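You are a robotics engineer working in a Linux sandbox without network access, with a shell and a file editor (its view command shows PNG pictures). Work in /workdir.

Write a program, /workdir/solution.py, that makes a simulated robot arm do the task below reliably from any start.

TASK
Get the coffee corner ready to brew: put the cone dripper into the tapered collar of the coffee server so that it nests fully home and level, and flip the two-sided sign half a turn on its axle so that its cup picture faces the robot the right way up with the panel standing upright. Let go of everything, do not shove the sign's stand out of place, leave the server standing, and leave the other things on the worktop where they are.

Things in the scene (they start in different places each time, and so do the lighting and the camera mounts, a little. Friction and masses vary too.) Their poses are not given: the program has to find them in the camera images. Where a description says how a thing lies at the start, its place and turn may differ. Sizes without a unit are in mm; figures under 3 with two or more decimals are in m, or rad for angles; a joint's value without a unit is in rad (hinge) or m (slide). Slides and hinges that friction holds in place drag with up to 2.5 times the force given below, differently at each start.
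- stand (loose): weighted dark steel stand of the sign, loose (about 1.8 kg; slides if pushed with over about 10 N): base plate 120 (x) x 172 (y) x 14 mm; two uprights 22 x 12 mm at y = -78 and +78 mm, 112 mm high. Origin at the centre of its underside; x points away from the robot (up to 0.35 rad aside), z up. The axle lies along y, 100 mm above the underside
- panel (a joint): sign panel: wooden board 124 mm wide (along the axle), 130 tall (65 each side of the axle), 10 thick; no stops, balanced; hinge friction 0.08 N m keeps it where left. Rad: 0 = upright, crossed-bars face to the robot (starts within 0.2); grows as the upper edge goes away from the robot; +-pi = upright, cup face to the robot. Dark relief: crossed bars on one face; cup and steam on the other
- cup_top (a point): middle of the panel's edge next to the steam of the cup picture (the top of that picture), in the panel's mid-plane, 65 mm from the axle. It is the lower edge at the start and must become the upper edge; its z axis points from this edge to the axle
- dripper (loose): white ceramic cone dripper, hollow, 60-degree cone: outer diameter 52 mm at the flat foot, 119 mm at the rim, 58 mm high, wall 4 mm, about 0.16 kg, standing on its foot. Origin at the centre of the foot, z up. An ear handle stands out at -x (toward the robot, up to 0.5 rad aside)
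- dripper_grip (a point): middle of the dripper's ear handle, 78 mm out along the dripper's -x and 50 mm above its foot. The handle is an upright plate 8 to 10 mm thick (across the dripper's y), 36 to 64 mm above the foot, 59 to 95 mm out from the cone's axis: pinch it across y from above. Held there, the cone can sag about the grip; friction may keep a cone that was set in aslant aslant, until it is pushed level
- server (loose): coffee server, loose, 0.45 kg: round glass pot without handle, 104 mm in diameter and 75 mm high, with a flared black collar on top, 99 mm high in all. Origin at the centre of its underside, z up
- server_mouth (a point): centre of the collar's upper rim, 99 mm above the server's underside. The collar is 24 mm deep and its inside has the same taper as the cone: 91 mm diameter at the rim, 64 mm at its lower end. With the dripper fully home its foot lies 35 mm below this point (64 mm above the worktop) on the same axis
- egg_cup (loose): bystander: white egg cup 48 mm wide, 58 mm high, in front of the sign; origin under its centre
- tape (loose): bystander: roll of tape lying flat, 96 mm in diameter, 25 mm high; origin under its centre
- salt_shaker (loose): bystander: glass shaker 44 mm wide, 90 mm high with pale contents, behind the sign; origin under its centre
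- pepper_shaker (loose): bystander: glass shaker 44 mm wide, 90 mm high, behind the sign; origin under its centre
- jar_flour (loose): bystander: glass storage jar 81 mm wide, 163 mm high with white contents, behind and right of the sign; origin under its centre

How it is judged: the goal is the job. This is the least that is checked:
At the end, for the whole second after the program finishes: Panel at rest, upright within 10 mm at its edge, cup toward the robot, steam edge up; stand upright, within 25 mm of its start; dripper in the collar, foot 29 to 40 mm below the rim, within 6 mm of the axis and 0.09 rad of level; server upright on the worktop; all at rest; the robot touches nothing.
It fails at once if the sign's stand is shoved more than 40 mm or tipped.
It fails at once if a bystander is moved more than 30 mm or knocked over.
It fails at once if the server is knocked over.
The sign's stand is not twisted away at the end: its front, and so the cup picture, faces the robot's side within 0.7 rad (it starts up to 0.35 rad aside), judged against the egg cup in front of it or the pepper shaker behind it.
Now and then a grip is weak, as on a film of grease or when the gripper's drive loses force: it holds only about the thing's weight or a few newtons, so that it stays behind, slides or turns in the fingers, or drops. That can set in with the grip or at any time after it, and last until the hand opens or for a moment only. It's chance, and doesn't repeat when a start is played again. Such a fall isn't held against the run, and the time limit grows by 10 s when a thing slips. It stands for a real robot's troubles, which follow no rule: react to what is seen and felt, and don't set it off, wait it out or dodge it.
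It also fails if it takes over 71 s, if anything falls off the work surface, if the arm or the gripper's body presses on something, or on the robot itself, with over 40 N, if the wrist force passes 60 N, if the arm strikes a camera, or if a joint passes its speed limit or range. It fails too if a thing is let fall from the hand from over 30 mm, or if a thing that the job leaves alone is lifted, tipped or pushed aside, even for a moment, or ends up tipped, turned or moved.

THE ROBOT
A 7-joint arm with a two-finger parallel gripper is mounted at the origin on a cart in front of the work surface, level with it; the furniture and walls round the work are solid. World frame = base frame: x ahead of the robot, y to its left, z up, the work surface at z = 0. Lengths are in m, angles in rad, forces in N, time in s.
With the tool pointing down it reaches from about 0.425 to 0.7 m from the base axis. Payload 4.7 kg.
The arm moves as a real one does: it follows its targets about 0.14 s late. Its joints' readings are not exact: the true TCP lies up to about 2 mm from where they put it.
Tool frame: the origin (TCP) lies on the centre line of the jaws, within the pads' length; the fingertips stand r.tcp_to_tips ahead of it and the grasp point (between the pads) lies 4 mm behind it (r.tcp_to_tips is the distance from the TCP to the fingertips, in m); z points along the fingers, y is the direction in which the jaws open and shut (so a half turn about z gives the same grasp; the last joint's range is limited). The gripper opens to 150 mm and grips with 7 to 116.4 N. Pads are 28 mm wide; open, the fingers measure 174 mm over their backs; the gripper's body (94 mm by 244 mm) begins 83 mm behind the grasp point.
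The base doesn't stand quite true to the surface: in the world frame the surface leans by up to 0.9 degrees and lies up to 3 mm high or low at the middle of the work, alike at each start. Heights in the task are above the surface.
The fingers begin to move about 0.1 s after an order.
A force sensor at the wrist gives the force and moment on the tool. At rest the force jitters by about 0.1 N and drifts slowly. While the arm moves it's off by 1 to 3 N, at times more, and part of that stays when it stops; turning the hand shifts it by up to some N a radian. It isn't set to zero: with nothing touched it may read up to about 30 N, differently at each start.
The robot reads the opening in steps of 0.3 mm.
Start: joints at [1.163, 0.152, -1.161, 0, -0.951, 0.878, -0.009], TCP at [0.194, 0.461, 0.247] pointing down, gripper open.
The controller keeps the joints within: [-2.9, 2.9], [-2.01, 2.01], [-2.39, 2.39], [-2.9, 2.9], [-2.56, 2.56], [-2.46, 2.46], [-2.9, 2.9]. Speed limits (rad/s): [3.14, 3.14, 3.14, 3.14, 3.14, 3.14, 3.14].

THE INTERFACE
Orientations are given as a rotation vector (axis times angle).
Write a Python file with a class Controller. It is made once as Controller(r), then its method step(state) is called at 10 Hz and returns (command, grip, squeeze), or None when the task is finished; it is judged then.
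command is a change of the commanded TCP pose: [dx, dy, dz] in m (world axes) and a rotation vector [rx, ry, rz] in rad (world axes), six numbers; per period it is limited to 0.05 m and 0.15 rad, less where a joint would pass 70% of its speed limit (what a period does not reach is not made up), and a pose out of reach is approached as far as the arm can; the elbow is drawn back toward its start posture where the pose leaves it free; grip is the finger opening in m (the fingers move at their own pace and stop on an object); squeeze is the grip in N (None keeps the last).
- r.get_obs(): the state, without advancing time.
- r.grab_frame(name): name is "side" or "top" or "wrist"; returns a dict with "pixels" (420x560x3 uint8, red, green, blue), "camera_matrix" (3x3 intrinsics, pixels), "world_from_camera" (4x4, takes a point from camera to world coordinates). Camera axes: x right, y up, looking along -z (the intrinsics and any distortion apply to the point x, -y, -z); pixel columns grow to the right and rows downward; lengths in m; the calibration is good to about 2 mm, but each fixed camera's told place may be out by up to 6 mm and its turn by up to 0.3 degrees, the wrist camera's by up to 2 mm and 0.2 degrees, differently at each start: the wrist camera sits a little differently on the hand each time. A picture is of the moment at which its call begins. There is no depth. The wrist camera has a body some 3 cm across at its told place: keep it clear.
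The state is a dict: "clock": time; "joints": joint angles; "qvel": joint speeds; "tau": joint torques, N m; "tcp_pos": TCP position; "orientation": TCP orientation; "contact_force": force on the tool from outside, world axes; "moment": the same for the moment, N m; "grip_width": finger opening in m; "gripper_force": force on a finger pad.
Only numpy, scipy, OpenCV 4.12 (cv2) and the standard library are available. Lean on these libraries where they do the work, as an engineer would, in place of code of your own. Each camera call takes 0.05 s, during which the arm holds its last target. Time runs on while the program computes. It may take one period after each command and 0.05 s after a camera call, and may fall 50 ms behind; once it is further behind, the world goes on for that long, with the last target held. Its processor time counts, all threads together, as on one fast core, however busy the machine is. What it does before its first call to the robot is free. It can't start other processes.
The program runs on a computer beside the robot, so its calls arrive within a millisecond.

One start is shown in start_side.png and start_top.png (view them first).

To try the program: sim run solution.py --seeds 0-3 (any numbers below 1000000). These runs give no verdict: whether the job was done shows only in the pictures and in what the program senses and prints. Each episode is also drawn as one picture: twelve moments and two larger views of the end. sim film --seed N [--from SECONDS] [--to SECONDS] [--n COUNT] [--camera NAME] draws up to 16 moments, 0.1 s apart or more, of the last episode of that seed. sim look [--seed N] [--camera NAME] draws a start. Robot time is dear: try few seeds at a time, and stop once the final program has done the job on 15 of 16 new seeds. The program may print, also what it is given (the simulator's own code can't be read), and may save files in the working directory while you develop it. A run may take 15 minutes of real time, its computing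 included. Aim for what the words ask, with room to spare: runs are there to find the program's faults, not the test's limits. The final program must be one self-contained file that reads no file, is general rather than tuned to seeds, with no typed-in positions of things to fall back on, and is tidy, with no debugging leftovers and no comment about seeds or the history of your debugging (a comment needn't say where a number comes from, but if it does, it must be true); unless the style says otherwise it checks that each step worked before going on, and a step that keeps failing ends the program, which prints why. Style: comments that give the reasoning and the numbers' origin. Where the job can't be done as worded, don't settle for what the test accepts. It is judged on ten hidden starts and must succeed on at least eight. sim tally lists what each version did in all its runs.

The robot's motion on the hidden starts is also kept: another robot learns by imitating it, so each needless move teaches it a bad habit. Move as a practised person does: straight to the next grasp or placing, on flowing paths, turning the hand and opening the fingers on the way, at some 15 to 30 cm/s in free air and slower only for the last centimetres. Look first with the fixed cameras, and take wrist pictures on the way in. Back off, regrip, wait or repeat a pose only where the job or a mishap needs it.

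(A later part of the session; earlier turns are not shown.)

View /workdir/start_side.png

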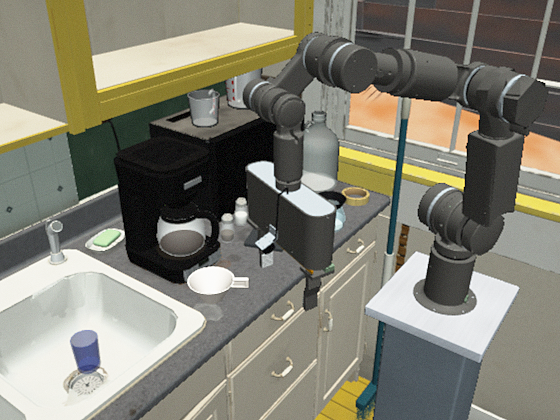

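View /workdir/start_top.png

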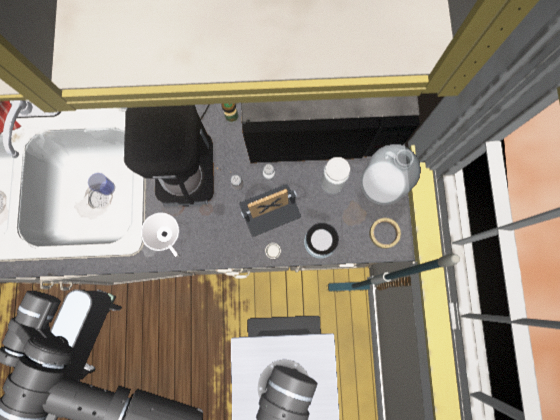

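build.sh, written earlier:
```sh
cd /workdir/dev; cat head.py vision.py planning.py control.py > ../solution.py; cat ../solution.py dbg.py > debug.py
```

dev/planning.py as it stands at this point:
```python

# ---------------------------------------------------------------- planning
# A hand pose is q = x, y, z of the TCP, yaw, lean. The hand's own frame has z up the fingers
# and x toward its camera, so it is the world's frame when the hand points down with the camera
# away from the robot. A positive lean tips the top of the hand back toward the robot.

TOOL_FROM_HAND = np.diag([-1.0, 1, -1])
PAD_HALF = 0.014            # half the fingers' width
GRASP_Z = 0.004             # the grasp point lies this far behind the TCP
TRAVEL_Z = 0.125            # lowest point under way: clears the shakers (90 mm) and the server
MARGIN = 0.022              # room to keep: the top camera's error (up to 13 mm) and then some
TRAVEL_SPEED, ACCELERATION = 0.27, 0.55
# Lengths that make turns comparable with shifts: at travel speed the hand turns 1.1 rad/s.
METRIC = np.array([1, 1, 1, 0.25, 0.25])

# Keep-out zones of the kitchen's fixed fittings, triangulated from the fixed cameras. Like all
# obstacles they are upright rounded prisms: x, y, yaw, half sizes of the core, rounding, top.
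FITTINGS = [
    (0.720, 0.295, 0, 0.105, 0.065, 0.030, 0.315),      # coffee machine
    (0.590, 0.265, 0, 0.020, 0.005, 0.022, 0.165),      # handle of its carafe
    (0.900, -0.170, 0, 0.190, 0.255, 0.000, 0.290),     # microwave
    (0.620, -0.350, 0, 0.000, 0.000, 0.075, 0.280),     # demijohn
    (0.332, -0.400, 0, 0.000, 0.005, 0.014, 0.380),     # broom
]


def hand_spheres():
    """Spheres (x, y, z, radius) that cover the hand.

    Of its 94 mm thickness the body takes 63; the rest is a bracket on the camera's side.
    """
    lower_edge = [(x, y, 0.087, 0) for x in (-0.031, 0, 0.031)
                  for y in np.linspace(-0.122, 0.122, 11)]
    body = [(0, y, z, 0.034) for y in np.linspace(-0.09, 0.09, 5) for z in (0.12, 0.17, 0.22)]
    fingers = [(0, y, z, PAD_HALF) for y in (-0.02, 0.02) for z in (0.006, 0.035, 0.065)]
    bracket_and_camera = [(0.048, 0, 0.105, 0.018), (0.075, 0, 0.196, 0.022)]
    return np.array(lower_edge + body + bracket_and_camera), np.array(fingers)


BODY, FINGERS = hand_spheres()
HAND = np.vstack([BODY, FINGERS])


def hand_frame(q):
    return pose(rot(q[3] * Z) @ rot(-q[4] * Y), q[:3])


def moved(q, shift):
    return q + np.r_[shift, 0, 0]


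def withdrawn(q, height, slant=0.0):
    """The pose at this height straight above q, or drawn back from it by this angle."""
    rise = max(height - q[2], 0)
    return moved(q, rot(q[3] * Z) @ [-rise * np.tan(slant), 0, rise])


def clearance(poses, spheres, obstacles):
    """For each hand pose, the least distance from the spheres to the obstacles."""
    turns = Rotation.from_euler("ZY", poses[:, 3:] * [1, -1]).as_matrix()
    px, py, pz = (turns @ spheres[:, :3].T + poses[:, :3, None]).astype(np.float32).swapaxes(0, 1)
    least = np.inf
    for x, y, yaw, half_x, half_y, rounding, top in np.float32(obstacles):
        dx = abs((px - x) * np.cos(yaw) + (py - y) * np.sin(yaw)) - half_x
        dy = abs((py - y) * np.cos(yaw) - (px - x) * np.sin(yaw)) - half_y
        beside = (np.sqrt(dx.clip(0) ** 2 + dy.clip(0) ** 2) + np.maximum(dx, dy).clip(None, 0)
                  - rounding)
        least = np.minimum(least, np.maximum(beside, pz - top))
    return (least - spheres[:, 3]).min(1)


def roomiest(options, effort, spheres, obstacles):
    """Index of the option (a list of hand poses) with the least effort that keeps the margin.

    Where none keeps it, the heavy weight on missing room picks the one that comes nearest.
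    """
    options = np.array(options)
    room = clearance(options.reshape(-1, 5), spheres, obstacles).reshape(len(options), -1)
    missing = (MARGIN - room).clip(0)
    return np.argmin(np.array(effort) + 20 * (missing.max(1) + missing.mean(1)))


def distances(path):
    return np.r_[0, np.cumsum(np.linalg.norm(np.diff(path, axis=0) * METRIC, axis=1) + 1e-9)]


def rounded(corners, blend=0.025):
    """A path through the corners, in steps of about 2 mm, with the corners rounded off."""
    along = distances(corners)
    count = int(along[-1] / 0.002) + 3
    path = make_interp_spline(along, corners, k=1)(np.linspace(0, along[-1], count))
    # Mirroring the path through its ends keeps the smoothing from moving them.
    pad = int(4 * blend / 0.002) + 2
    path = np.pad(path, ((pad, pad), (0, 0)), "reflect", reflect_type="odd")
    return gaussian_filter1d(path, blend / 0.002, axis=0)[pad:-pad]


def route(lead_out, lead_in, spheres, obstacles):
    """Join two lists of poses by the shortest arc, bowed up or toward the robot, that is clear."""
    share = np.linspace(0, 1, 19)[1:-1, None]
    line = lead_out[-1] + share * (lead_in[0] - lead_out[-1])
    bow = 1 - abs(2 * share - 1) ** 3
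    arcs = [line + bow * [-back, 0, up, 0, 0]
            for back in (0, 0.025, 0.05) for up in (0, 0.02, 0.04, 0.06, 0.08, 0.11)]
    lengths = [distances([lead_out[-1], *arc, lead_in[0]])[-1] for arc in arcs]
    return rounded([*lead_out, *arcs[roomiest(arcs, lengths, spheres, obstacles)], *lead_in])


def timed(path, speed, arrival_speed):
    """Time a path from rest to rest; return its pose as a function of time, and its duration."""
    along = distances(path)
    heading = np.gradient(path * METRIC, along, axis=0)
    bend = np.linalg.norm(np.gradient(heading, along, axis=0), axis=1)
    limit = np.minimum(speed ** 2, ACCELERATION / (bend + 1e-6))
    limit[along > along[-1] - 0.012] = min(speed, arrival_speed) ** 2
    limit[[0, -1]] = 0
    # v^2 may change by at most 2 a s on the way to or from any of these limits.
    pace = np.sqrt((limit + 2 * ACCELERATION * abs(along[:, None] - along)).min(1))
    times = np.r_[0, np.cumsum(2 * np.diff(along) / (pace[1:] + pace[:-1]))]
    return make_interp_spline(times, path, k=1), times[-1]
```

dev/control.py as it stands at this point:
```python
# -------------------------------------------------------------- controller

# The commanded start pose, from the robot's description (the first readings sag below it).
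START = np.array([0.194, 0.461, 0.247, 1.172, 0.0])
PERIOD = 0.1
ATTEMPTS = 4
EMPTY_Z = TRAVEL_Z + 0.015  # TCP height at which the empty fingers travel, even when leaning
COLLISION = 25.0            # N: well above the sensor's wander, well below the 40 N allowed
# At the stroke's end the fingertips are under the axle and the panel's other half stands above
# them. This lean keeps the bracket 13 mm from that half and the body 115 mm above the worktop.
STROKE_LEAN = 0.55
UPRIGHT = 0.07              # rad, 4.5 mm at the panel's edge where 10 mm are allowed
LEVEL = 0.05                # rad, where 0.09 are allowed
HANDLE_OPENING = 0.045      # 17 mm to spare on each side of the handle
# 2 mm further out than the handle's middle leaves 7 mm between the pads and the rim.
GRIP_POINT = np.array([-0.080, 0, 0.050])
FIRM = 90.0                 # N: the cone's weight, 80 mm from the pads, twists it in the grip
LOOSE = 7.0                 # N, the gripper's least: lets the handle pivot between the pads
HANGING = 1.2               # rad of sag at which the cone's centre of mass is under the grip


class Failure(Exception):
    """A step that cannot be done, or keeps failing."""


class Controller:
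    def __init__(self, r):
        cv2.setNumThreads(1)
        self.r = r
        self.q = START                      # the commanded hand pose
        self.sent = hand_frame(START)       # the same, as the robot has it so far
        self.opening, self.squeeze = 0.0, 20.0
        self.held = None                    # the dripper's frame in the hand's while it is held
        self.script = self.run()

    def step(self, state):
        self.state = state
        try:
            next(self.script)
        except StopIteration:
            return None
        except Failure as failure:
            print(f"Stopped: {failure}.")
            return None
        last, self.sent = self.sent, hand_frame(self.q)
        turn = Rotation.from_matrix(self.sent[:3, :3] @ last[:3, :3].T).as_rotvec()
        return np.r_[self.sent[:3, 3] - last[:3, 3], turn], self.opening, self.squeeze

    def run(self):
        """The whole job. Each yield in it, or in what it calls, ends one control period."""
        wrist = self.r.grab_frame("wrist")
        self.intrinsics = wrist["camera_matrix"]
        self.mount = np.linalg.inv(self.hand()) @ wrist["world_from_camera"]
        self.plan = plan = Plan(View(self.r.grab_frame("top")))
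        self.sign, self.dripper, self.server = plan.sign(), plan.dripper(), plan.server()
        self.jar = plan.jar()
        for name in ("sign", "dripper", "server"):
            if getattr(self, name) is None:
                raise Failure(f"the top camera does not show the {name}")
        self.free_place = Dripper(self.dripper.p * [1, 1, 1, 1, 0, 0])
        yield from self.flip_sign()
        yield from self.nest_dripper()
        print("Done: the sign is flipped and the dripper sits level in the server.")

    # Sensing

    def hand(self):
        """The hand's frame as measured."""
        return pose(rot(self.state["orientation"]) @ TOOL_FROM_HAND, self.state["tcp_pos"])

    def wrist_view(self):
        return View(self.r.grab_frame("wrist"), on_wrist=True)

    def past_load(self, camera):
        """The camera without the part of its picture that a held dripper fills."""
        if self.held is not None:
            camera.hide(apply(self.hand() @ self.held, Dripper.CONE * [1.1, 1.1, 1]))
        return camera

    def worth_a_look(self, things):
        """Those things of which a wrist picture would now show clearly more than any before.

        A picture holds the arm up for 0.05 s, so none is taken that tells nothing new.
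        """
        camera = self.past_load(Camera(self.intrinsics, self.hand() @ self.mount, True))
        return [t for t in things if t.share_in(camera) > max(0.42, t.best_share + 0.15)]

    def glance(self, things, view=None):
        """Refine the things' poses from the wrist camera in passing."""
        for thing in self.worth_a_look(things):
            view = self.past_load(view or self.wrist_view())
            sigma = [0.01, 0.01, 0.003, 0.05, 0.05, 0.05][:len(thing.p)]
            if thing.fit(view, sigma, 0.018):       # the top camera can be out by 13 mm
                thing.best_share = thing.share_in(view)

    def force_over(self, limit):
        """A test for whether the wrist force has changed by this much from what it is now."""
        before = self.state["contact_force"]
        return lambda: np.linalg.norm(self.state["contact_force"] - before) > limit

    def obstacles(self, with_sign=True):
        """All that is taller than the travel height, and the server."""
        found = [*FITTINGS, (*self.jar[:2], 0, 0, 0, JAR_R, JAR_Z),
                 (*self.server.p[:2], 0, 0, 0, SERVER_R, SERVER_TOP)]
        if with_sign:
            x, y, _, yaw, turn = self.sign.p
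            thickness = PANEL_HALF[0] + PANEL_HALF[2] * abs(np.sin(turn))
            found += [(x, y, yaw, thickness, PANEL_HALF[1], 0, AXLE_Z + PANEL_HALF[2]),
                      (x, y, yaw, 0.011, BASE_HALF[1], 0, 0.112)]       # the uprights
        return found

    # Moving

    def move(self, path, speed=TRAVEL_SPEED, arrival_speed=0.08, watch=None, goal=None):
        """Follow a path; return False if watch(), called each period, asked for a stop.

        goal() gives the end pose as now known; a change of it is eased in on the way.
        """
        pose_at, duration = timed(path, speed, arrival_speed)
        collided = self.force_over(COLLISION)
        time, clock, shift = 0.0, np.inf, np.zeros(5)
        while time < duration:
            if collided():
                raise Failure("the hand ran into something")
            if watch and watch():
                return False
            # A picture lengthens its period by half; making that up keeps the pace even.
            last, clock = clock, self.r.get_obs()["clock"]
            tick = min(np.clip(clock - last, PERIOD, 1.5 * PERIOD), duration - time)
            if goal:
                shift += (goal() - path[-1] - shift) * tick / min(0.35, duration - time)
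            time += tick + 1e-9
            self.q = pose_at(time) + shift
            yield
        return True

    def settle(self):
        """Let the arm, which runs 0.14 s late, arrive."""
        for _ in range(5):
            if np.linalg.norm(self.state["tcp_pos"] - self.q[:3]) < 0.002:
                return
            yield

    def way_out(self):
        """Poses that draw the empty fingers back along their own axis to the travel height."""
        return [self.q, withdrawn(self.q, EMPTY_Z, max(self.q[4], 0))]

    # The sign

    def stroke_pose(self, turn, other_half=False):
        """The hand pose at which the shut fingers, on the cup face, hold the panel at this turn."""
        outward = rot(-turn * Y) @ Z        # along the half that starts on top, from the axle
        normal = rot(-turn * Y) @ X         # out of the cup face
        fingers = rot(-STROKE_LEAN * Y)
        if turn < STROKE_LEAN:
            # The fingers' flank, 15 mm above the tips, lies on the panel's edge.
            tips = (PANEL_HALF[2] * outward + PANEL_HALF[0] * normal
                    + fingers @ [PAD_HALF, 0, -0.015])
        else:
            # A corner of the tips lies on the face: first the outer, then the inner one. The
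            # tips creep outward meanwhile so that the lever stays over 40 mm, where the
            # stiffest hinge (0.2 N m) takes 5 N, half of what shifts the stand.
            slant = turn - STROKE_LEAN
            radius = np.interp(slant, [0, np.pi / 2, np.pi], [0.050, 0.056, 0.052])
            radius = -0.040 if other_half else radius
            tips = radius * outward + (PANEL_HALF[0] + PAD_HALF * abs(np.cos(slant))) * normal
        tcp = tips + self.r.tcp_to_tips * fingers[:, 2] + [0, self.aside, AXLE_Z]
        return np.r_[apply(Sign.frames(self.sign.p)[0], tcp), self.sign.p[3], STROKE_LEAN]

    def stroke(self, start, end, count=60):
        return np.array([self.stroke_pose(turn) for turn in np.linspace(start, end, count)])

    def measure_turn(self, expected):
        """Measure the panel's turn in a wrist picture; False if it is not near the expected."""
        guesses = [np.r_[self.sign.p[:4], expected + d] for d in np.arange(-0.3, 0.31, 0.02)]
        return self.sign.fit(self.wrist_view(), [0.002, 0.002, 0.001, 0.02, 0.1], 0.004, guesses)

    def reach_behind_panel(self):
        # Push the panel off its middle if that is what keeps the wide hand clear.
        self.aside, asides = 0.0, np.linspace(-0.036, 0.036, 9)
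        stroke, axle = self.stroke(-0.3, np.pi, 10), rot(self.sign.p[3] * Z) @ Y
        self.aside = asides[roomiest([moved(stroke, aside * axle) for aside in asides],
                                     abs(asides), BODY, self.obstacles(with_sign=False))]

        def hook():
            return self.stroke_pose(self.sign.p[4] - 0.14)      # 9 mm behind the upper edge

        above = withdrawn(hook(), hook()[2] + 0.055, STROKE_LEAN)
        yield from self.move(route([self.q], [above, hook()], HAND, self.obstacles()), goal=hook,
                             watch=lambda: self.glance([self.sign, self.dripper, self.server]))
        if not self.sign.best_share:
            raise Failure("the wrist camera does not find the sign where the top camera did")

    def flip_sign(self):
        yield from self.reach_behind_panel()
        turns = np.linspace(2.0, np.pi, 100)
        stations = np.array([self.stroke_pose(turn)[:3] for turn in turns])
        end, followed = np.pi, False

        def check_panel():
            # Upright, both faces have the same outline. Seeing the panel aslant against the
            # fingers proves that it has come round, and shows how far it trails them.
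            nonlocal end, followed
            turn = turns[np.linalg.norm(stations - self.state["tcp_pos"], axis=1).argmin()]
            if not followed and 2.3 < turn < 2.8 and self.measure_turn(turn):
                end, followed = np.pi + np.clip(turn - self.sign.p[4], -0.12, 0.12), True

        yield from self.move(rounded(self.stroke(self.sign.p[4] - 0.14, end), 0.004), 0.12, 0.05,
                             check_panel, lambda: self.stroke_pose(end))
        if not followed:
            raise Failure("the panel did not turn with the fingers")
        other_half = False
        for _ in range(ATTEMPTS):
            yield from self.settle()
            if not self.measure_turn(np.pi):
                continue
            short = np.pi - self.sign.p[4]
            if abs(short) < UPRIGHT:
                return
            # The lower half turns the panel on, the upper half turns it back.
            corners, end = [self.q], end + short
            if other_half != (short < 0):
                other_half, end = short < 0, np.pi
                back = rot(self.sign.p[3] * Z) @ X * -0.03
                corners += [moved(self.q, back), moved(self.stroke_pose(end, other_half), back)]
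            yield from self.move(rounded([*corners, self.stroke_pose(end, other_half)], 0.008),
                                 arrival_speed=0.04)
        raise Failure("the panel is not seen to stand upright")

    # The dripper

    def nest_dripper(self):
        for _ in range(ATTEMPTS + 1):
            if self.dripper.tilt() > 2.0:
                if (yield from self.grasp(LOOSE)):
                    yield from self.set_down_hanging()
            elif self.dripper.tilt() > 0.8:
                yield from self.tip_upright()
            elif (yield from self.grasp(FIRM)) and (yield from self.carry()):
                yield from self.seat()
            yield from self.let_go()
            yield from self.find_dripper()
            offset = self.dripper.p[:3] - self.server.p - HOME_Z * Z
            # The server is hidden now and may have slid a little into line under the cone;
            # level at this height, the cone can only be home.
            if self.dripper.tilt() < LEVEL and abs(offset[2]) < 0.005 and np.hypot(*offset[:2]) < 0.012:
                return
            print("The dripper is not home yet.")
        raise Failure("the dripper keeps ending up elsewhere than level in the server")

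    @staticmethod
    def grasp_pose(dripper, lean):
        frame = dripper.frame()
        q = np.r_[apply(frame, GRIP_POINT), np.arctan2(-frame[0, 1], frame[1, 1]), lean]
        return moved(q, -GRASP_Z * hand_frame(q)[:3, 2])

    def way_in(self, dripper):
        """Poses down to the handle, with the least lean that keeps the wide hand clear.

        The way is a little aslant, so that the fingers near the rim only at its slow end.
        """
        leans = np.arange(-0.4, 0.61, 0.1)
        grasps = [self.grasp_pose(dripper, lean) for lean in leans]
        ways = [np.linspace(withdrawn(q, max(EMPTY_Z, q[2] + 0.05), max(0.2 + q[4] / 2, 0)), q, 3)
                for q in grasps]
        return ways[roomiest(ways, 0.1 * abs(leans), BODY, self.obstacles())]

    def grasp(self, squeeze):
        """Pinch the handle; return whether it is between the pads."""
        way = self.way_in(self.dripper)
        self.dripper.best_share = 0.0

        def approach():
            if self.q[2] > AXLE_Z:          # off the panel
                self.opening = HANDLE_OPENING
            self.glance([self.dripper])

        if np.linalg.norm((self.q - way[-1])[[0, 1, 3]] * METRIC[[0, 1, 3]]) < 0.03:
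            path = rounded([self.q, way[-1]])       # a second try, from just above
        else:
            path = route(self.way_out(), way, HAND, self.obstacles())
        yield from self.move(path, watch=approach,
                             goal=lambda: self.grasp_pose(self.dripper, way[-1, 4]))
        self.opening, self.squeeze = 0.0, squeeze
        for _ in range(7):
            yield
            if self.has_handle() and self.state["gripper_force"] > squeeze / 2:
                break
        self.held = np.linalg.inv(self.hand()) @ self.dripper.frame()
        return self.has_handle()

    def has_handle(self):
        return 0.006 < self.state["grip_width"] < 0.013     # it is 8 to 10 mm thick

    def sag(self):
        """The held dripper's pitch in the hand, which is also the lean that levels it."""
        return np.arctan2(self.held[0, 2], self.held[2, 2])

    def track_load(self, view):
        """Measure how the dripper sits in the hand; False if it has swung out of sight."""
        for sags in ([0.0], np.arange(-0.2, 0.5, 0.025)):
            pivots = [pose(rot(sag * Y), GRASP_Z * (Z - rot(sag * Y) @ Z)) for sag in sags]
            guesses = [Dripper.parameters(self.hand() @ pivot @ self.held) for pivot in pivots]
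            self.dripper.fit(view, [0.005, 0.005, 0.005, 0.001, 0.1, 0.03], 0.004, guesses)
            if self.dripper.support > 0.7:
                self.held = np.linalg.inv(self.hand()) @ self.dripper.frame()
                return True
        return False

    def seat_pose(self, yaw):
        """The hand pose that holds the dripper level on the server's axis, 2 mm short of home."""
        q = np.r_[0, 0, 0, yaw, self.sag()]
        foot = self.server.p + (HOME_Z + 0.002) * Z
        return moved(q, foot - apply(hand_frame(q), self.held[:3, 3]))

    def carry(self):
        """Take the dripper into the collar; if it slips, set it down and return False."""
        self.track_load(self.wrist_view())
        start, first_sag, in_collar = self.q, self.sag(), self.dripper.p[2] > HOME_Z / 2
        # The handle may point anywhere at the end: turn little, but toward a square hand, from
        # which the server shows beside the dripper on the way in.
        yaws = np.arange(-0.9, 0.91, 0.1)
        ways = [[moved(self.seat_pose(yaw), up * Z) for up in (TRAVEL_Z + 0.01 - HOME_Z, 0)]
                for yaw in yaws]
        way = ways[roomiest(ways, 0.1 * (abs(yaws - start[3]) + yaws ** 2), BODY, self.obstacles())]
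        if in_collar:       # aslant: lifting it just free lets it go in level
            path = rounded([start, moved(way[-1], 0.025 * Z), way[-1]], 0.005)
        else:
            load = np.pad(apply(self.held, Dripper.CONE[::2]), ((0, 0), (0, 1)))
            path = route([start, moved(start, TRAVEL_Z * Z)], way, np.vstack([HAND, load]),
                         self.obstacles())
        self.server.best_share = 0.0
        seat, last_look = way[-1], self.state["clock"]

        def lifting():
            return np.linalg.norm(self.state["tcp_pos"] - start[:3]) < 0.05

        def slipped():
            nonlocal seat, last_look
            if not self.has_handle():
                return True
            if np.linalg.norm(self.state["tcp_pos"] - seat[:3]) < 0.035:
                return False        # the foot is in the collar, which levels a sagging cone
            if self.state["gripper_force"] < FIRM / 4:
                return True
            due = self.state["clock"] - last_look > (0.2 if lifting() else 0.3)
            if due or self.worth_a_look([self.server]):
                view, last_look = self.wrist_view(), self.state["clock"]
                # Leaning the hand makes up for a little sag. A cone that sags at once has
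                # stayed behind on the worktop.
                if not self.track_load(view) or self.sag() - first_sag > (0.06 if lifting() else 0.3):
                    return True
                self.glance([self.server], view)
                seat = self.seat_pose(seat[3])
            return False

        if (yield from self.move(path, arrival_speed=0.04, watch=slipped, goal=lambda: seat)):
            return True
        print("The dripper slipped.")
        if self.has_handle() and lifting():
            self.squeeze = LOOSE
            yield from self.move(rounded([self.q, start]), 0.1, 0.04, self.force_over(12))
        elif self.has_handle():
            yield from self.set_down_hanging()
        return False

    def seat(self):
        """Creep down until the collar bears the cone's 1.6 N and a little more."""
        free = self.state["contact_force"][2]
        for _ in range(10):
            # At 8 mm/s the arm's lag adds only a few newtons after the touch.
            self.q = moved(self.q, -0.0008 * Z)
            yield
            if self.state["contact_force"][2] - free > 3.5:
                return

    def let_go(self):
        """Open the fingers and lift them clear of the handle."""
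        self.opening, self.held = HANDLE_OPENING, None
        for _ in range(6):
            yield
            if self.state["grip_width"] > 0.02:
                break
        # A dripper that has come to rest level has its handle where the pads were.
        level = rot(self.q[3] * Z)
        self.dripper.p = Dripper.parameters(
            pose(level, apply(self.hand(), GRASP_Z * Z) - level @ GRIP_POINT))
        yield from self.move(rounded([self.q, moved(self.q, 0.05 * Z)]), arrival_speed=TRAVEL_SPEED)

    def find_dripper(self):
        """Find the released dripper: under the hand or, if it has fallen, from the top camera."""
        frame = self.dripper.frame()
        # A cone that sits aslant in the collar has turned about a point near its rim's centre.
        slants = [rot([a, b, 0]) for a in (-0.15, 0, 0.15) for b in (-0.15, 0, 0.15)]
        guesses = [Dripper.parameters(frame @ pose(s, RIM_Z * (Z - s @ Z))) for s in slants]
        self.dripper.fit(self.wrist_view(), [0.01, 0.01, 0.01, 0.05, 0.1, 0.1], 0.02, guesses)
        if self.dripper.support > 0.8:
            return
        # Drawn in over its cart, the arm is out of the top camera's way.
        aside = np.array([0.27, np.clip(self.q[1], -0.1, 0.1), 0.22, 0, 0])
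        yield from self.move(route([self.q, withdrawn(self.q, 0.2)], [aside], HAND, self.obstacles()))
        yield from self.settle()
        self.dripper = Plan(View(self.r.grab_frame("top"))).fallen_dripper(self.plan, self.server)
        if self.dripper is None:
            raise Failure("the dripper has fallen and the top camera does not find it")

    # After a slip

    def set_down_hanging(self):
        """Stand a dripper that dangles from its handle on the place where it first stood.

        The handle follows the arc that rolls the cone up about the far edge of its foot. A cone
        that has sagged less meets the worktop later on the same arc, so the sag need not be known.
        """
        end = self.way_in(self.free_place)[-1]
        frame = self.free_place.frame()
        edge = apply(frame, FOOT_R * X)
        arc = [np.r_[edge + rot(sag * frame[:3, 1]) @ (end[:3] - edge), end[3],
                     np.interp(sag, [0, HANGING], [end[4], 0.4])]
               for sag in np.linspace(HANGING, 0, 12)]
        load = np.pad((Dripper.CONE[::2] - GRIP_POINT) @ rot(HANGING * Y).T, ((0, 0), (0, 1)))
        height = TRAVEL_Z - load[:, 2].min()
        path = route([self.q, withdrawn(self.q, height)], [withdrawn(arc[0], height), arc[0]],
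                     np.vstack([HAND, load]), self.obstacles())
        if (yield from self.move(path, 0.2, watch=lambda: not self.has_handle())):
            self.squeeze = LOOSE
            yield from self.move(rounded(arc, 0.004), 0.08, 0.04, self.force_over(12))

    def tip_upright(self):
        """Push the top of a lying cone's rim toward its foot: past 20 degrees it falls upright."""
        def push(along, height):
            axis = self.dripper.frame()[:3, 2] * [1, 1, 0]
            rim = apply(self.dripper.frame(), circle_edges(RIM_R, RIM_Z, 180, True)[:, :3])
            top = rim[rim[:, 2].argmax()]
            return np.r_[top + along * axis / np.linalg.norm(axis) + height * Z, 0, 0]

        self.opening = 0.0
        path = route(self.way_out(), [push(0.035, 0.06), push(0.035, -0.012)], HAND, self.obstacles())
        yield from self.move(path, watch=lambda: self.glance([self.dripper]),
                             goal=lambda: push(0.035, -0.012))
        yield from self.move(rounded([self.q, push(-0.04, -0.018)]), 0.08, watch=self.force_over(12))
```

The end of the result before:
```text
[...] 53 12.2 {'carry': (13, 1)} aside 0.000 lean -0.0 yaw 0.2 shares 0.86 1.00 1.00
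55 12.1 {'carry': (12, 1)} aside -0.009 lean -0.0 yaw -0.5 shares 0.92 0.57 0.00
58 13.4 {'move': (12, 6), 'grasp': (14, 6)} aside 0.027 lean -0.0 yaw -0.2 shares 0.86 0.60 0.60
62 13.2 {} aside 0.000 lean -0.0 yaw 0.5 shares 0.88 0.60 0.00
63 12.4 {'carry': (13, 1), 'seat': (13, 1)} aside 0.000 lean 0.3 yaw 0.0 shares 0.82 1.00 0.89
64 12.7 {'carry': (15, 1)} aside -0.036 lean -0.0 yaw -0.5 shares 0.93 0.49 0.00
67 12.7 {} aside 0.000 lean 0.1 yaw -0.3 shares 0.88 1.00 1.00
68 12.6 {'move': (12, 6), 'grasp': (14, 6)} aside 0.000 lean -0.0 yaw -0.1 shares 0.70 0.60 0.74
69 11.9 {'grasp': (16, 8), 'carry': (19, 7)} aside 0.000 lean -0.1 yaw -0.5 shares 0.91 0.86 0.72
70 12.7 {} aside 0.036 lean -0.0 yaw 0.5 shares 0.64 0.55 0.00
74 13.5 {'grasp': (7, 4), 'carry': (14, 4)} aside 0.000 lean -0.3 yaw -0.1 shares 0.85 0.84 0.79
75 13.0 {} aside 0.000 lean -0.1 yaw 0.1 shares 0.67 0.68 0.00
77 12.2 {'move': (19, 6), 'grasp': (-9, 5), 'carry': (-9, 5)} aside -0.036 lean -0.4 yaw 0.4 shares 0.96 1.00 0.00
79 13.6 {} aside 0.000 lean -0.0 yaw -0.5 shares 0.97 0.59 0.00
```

```bash
cd /workdir/dev; python3 - <<'E'
s=open('planning.py').read()
s=s.replace('''    return np.array(lower_edge + body + bracket_and_camera), np.array(fingers)''','''    wrist = [(0, 0, 0.29, 0.04), (0, 0, 0.36, 0.07)]
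    return np.array(lower_edge + body + bracket_and_camera + wrist), np.array(fingers)''')
open('planning.py','w').write(s)
s=open('control.py').read()
s=s.replace("np.arange(-0.4, 0.61, 0.1)","np.arange(-0.6, 0.71, 0.1)")
s=s.replace('''        return ways[roomiest(ways, 0.1 * abs(leans), BODY, self.obstacles())]
''','''        way = ways[roomiest(ways, 0.1 * abs(leans), BODY, self.obstacles())]
        if clearance(way, BODY, self.obstacles()).min() < -0.01:     # more than a camera error
            raise Failure("there is no room for the hand at the dripper's handle")
        return way
''')
a=s.index("        # The handle may point anywhere");b=s.index("        self.server.best_share = 0.0")
s=s[:a]+'''        # The handle may point anywhere at the end. A hand that travels sideways sees the server
        # beside the dripper on the way in, so the hand turns toward that.
        travel = self.server.p - self.dripper.p[:3]
        sideways = start[3] if in_collar else np.arctan(-travel[0] / travel[1])
        yaws = sideways + np.arange(-0.9, 0.91, 0.1)
        ways = [[withdrawn(q, q[2] + TRAVEL_Z + 0.01 - HOME_Z, 0.1), q]
                for q in map(self.seat_pose, yaws)]
        effort = 0.1 * abs(yaws - start[3]) + 0.5 * (yaws - sideways) ** 2
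        way = ways[roomiest(ways, effort, BODY, self.obstacles())]
        if in_collar:       # aslant: lifting it just free lets it go in level
            path = rounded([start, moved(way[-1], 0.025 * Z), way[-1]], 0.005)
        else:
            spheres = with_load(apply(self.held, Dripper.CONE))
            lifts = [np.linspace(start, withdrawn(start, start[2] + TRAVEL_Z, slant), 4)
                     for slant in (0, 0.2)]
            lift = lifts[roomiest(lifts, [0, 0.01], spheres, self.obstacles())]
            path = route(lift, way, spheres, self.obstacles())
'''+s[b:]
s=s.replace("load = np.pad((Dripper.CONE[::2] - GRIP_POINT) @ rot(HANGING * Y).T, ((0, 0), (0, 1)))","load = (Dripper.CONE - GRIP_POINT) @ rot(HANGING * Y).T").replace("np.vstack([HAND, load])","with_load(load)")
s=s.replace('''            raise Failure("the wrist camera does not find the sign where the top camera did")
''','''            raise Failure("the wrist camera does not find the sign where the top camera did")
        # The top camera's error, now known at the sign, is much the same all over the worktop.
        error = (self.sign.p[:3] - first_place) * [1, 1, 0]
        self.jar = self.jar + error
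        for thing in (self.dripper, self.free_place, self.server):
            if not thing.best_share:
                thing.p[:3] += error
''').replace('''        above = withdrawn(hook(), hook()[2] + 0.055, STROKE_LEAN)
''','''        first_place = self.sign.p[:3]
        above = withdrawn(hook(), hook()[2] + 0.055, STROKE_LEAN)
''')
open('control.py','w').write(s)
s=open('planning.py').read()
s=s.replace('''def hand_frame(q):''','''def with_load(points):
    return np.vstack([HAND, np.pad(points[::2], ((0, 0), (0, 1)))])


def hand_frame(q):''')
open('planning.py','w').write(s)
E
sh build.sh; sed -i 's/<16 or/<12 or/; s/ or abs(last\[.grasp.\]\[4\])>.05//; s/<.42/<.5/' dry.py; python3 dry.py; cd ..; sim run dev/debug.py --seeds 31,63,74
```

```text
1 12.1 {'carry': (13, 1), 'seat': (13, 1)} aside 0.000 lean -0.0 yaw 0.2 shares 0.87 0.68 0.45
8 13.3 {} aside 0.027 lean -0.0 yaw 0.0 shares 0.65 0.44 0.43
9 12.3 {'carry': (7, 1), 'seat': (7, 1)} aside 0.000 lean -0.2 yaw -0.1 shares 0.68 1.00 0.77
12 13.0 {'carry': (16, 1), 'seat': (16, 1)} aside -0.009 lean -0.0 yaw 0.1 shares 0.90 0.83 0.00
15 12.7 {} aside 0.000 lean -0.0 yaw -0.1 shares 0.94 0.56 0.46
16 12.2 {'carry': (6, 1), 'seat': (6, 1)} aside 0.000 lean 0.1 yaw -0.0 shares 0.88 0.91 1.00
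20 12.6 {'move': (19, 6), 'grasp': (19, 6)} aside -0.036 lean -0.0 yaw 0.1 shares 0.78 0.51 0.43
24 12.1 {'carry': (11, 1)} aside 0.000 lean -0.0 yaw 0.1 shares 0.85 1.00 0.94
25 13.4 {} aside 0.000 lean -0.0 yaw -0.1 shares 0.87 0.79 0.49
26 12.5 {} aside 0.000 lean -0.0 yaw 0.1 shares 0.67 0.59 0.45
28 12.9 {'carry': (10, 1)} aside 0.000 lean -0.0 yaw 0.0 shares 0.95 1.00 1.00
29 12.5 {'carry': (13, 5), 'seat': (13, 5)} aside 0.000 lean -0.0 yaw 0.1 shares 0.92 0.54 0.00
33 13.4 {} aside 0.000 lean -0.0 yaw -0.1 shares 0.93 0.61 0.43
35 12.0 {} aside 0.000 lean -0.0 yaw 0.0 shares 0.68 0.49 1.00
42 12.3 {'carry': (6, 1), 'seat': (6, 1)} aside 0.000 lean -0.0 yaw -0.1 shares 0.85 1.00 0.92
48 12.1 {} aside 0.000 lean -0.0 yaw 0.1 shares 0.90 0.50 0.97
49 12.8 {'carry': (3, 1)} aside 0.000 lean -0.0 yaw 0.1 shares 0.74 0.91 1.00
52 12.5 {'carry': (3, 1)} aside 0.000 lean -0.0 yaw -0.1 shares 0.92 0.59 0.00
64 13.0 {'carry': (16, 1)} aside -0.036 lean -0.0 yaw -0.1 shares 0.93 0.49 0.57
74 13.4 {'grasp': (7, 4), 'carry': (14, 4)} aside 0.000 lean -0.3 yaw 0.0 shares 0.85 0.84 0.48
75 13.0 {} aside 0.000 lean -0.1 yaw 0.0 shares 0.67 0.68 0.43
77 12.2 {'move': (19, 6), 'grasp': (0, 5), 'carry': (0, 5)} aside -0.036 lean -0.5 yaw 0.4 shares 0.96 1.00 0.00
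78 12.0 {} aside 0.000 lean -0.0 yaw 0.0 shares 0.88 1.00 0.46
79 13.7 {} aside 0.000 lean -0.0 yaw -0.0 shares 0.97 0.59 0.49
seed 31: ran (16.23 s, 0.33 s of it while the program computed)
  peaks (forces smoothed over 0.04 s; joint_speed as a share of its limit): {'wrist_N': 7.61, 'joint_speed': 0.37}
  printed:
    Done: the sign is flipped and the dripper sits level in the server.
    /workdir/data/r34827579.pkl
    sign [ 0.6352  0.0862 -0.0005  0.0575  3.1086] moved [ 0.0128 -0.0008  0.0002  0.0726] sup 0.59 aside -0.036 frames 22 failed []
    dripper-server [0.001  0.0003 0.0654] tilt 0.012 share 0.92
seed 63: ran (15.52 s, 0.33 s of it while the program computed)
  peaks (forces smoothed over 0.04 s; joint_speed as a share of its limit): {'wrist_N': 7.91, 'joint_speed': 0.48}
  printed:
    Done: the sign is flipped and the dripper sits level in the server.
    /workdir/data/r37746162.pkl
    sign [ 0.4347  0.0429 -0.0034  0.0081  3.2044] moved [ 0.0007  0.0001 -0.0038  0.0021] sup 0.87 aside 0.0 frames 26 failed [(6.8, 'Dripper', 0.52)]
    dripper-server [ 0.0019 -0.0005  0.0653] tilt 0.015 share 0.89
seed 74: ran (17.18 s, 0.33 s of it while the program computed)
  peaks (forces smoothed over 0.04 s; joint_speed as a share of its limit): {'wrist_N': 9.2, 'joint_speed': 0.52}
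  printed:
    Done: the sign is flipped and the dripper sits level in the server.
    /workdir/data/r43851247.pkl
    sign [ 0.4683  0.0927 -0.0035  0.1226  3.122 ] moved [-0.0007  0.0023 -0.0007  0.0066] sup 0.80 aside 0.0 frames 27 failed [(13.3, 'Server', 0.49)]
    dripper-server [-0.0005  0.0017  0.0679] tilt 0.009 share 0.00
seed 31 drawn, picture: /workdir/pics/film_7_31.png
seed 63 drawn, picture: /workdir/pics/film_7_63.png
seed 74 drawn, picture: /workdir/pics/film_7_74.png
3 run
```

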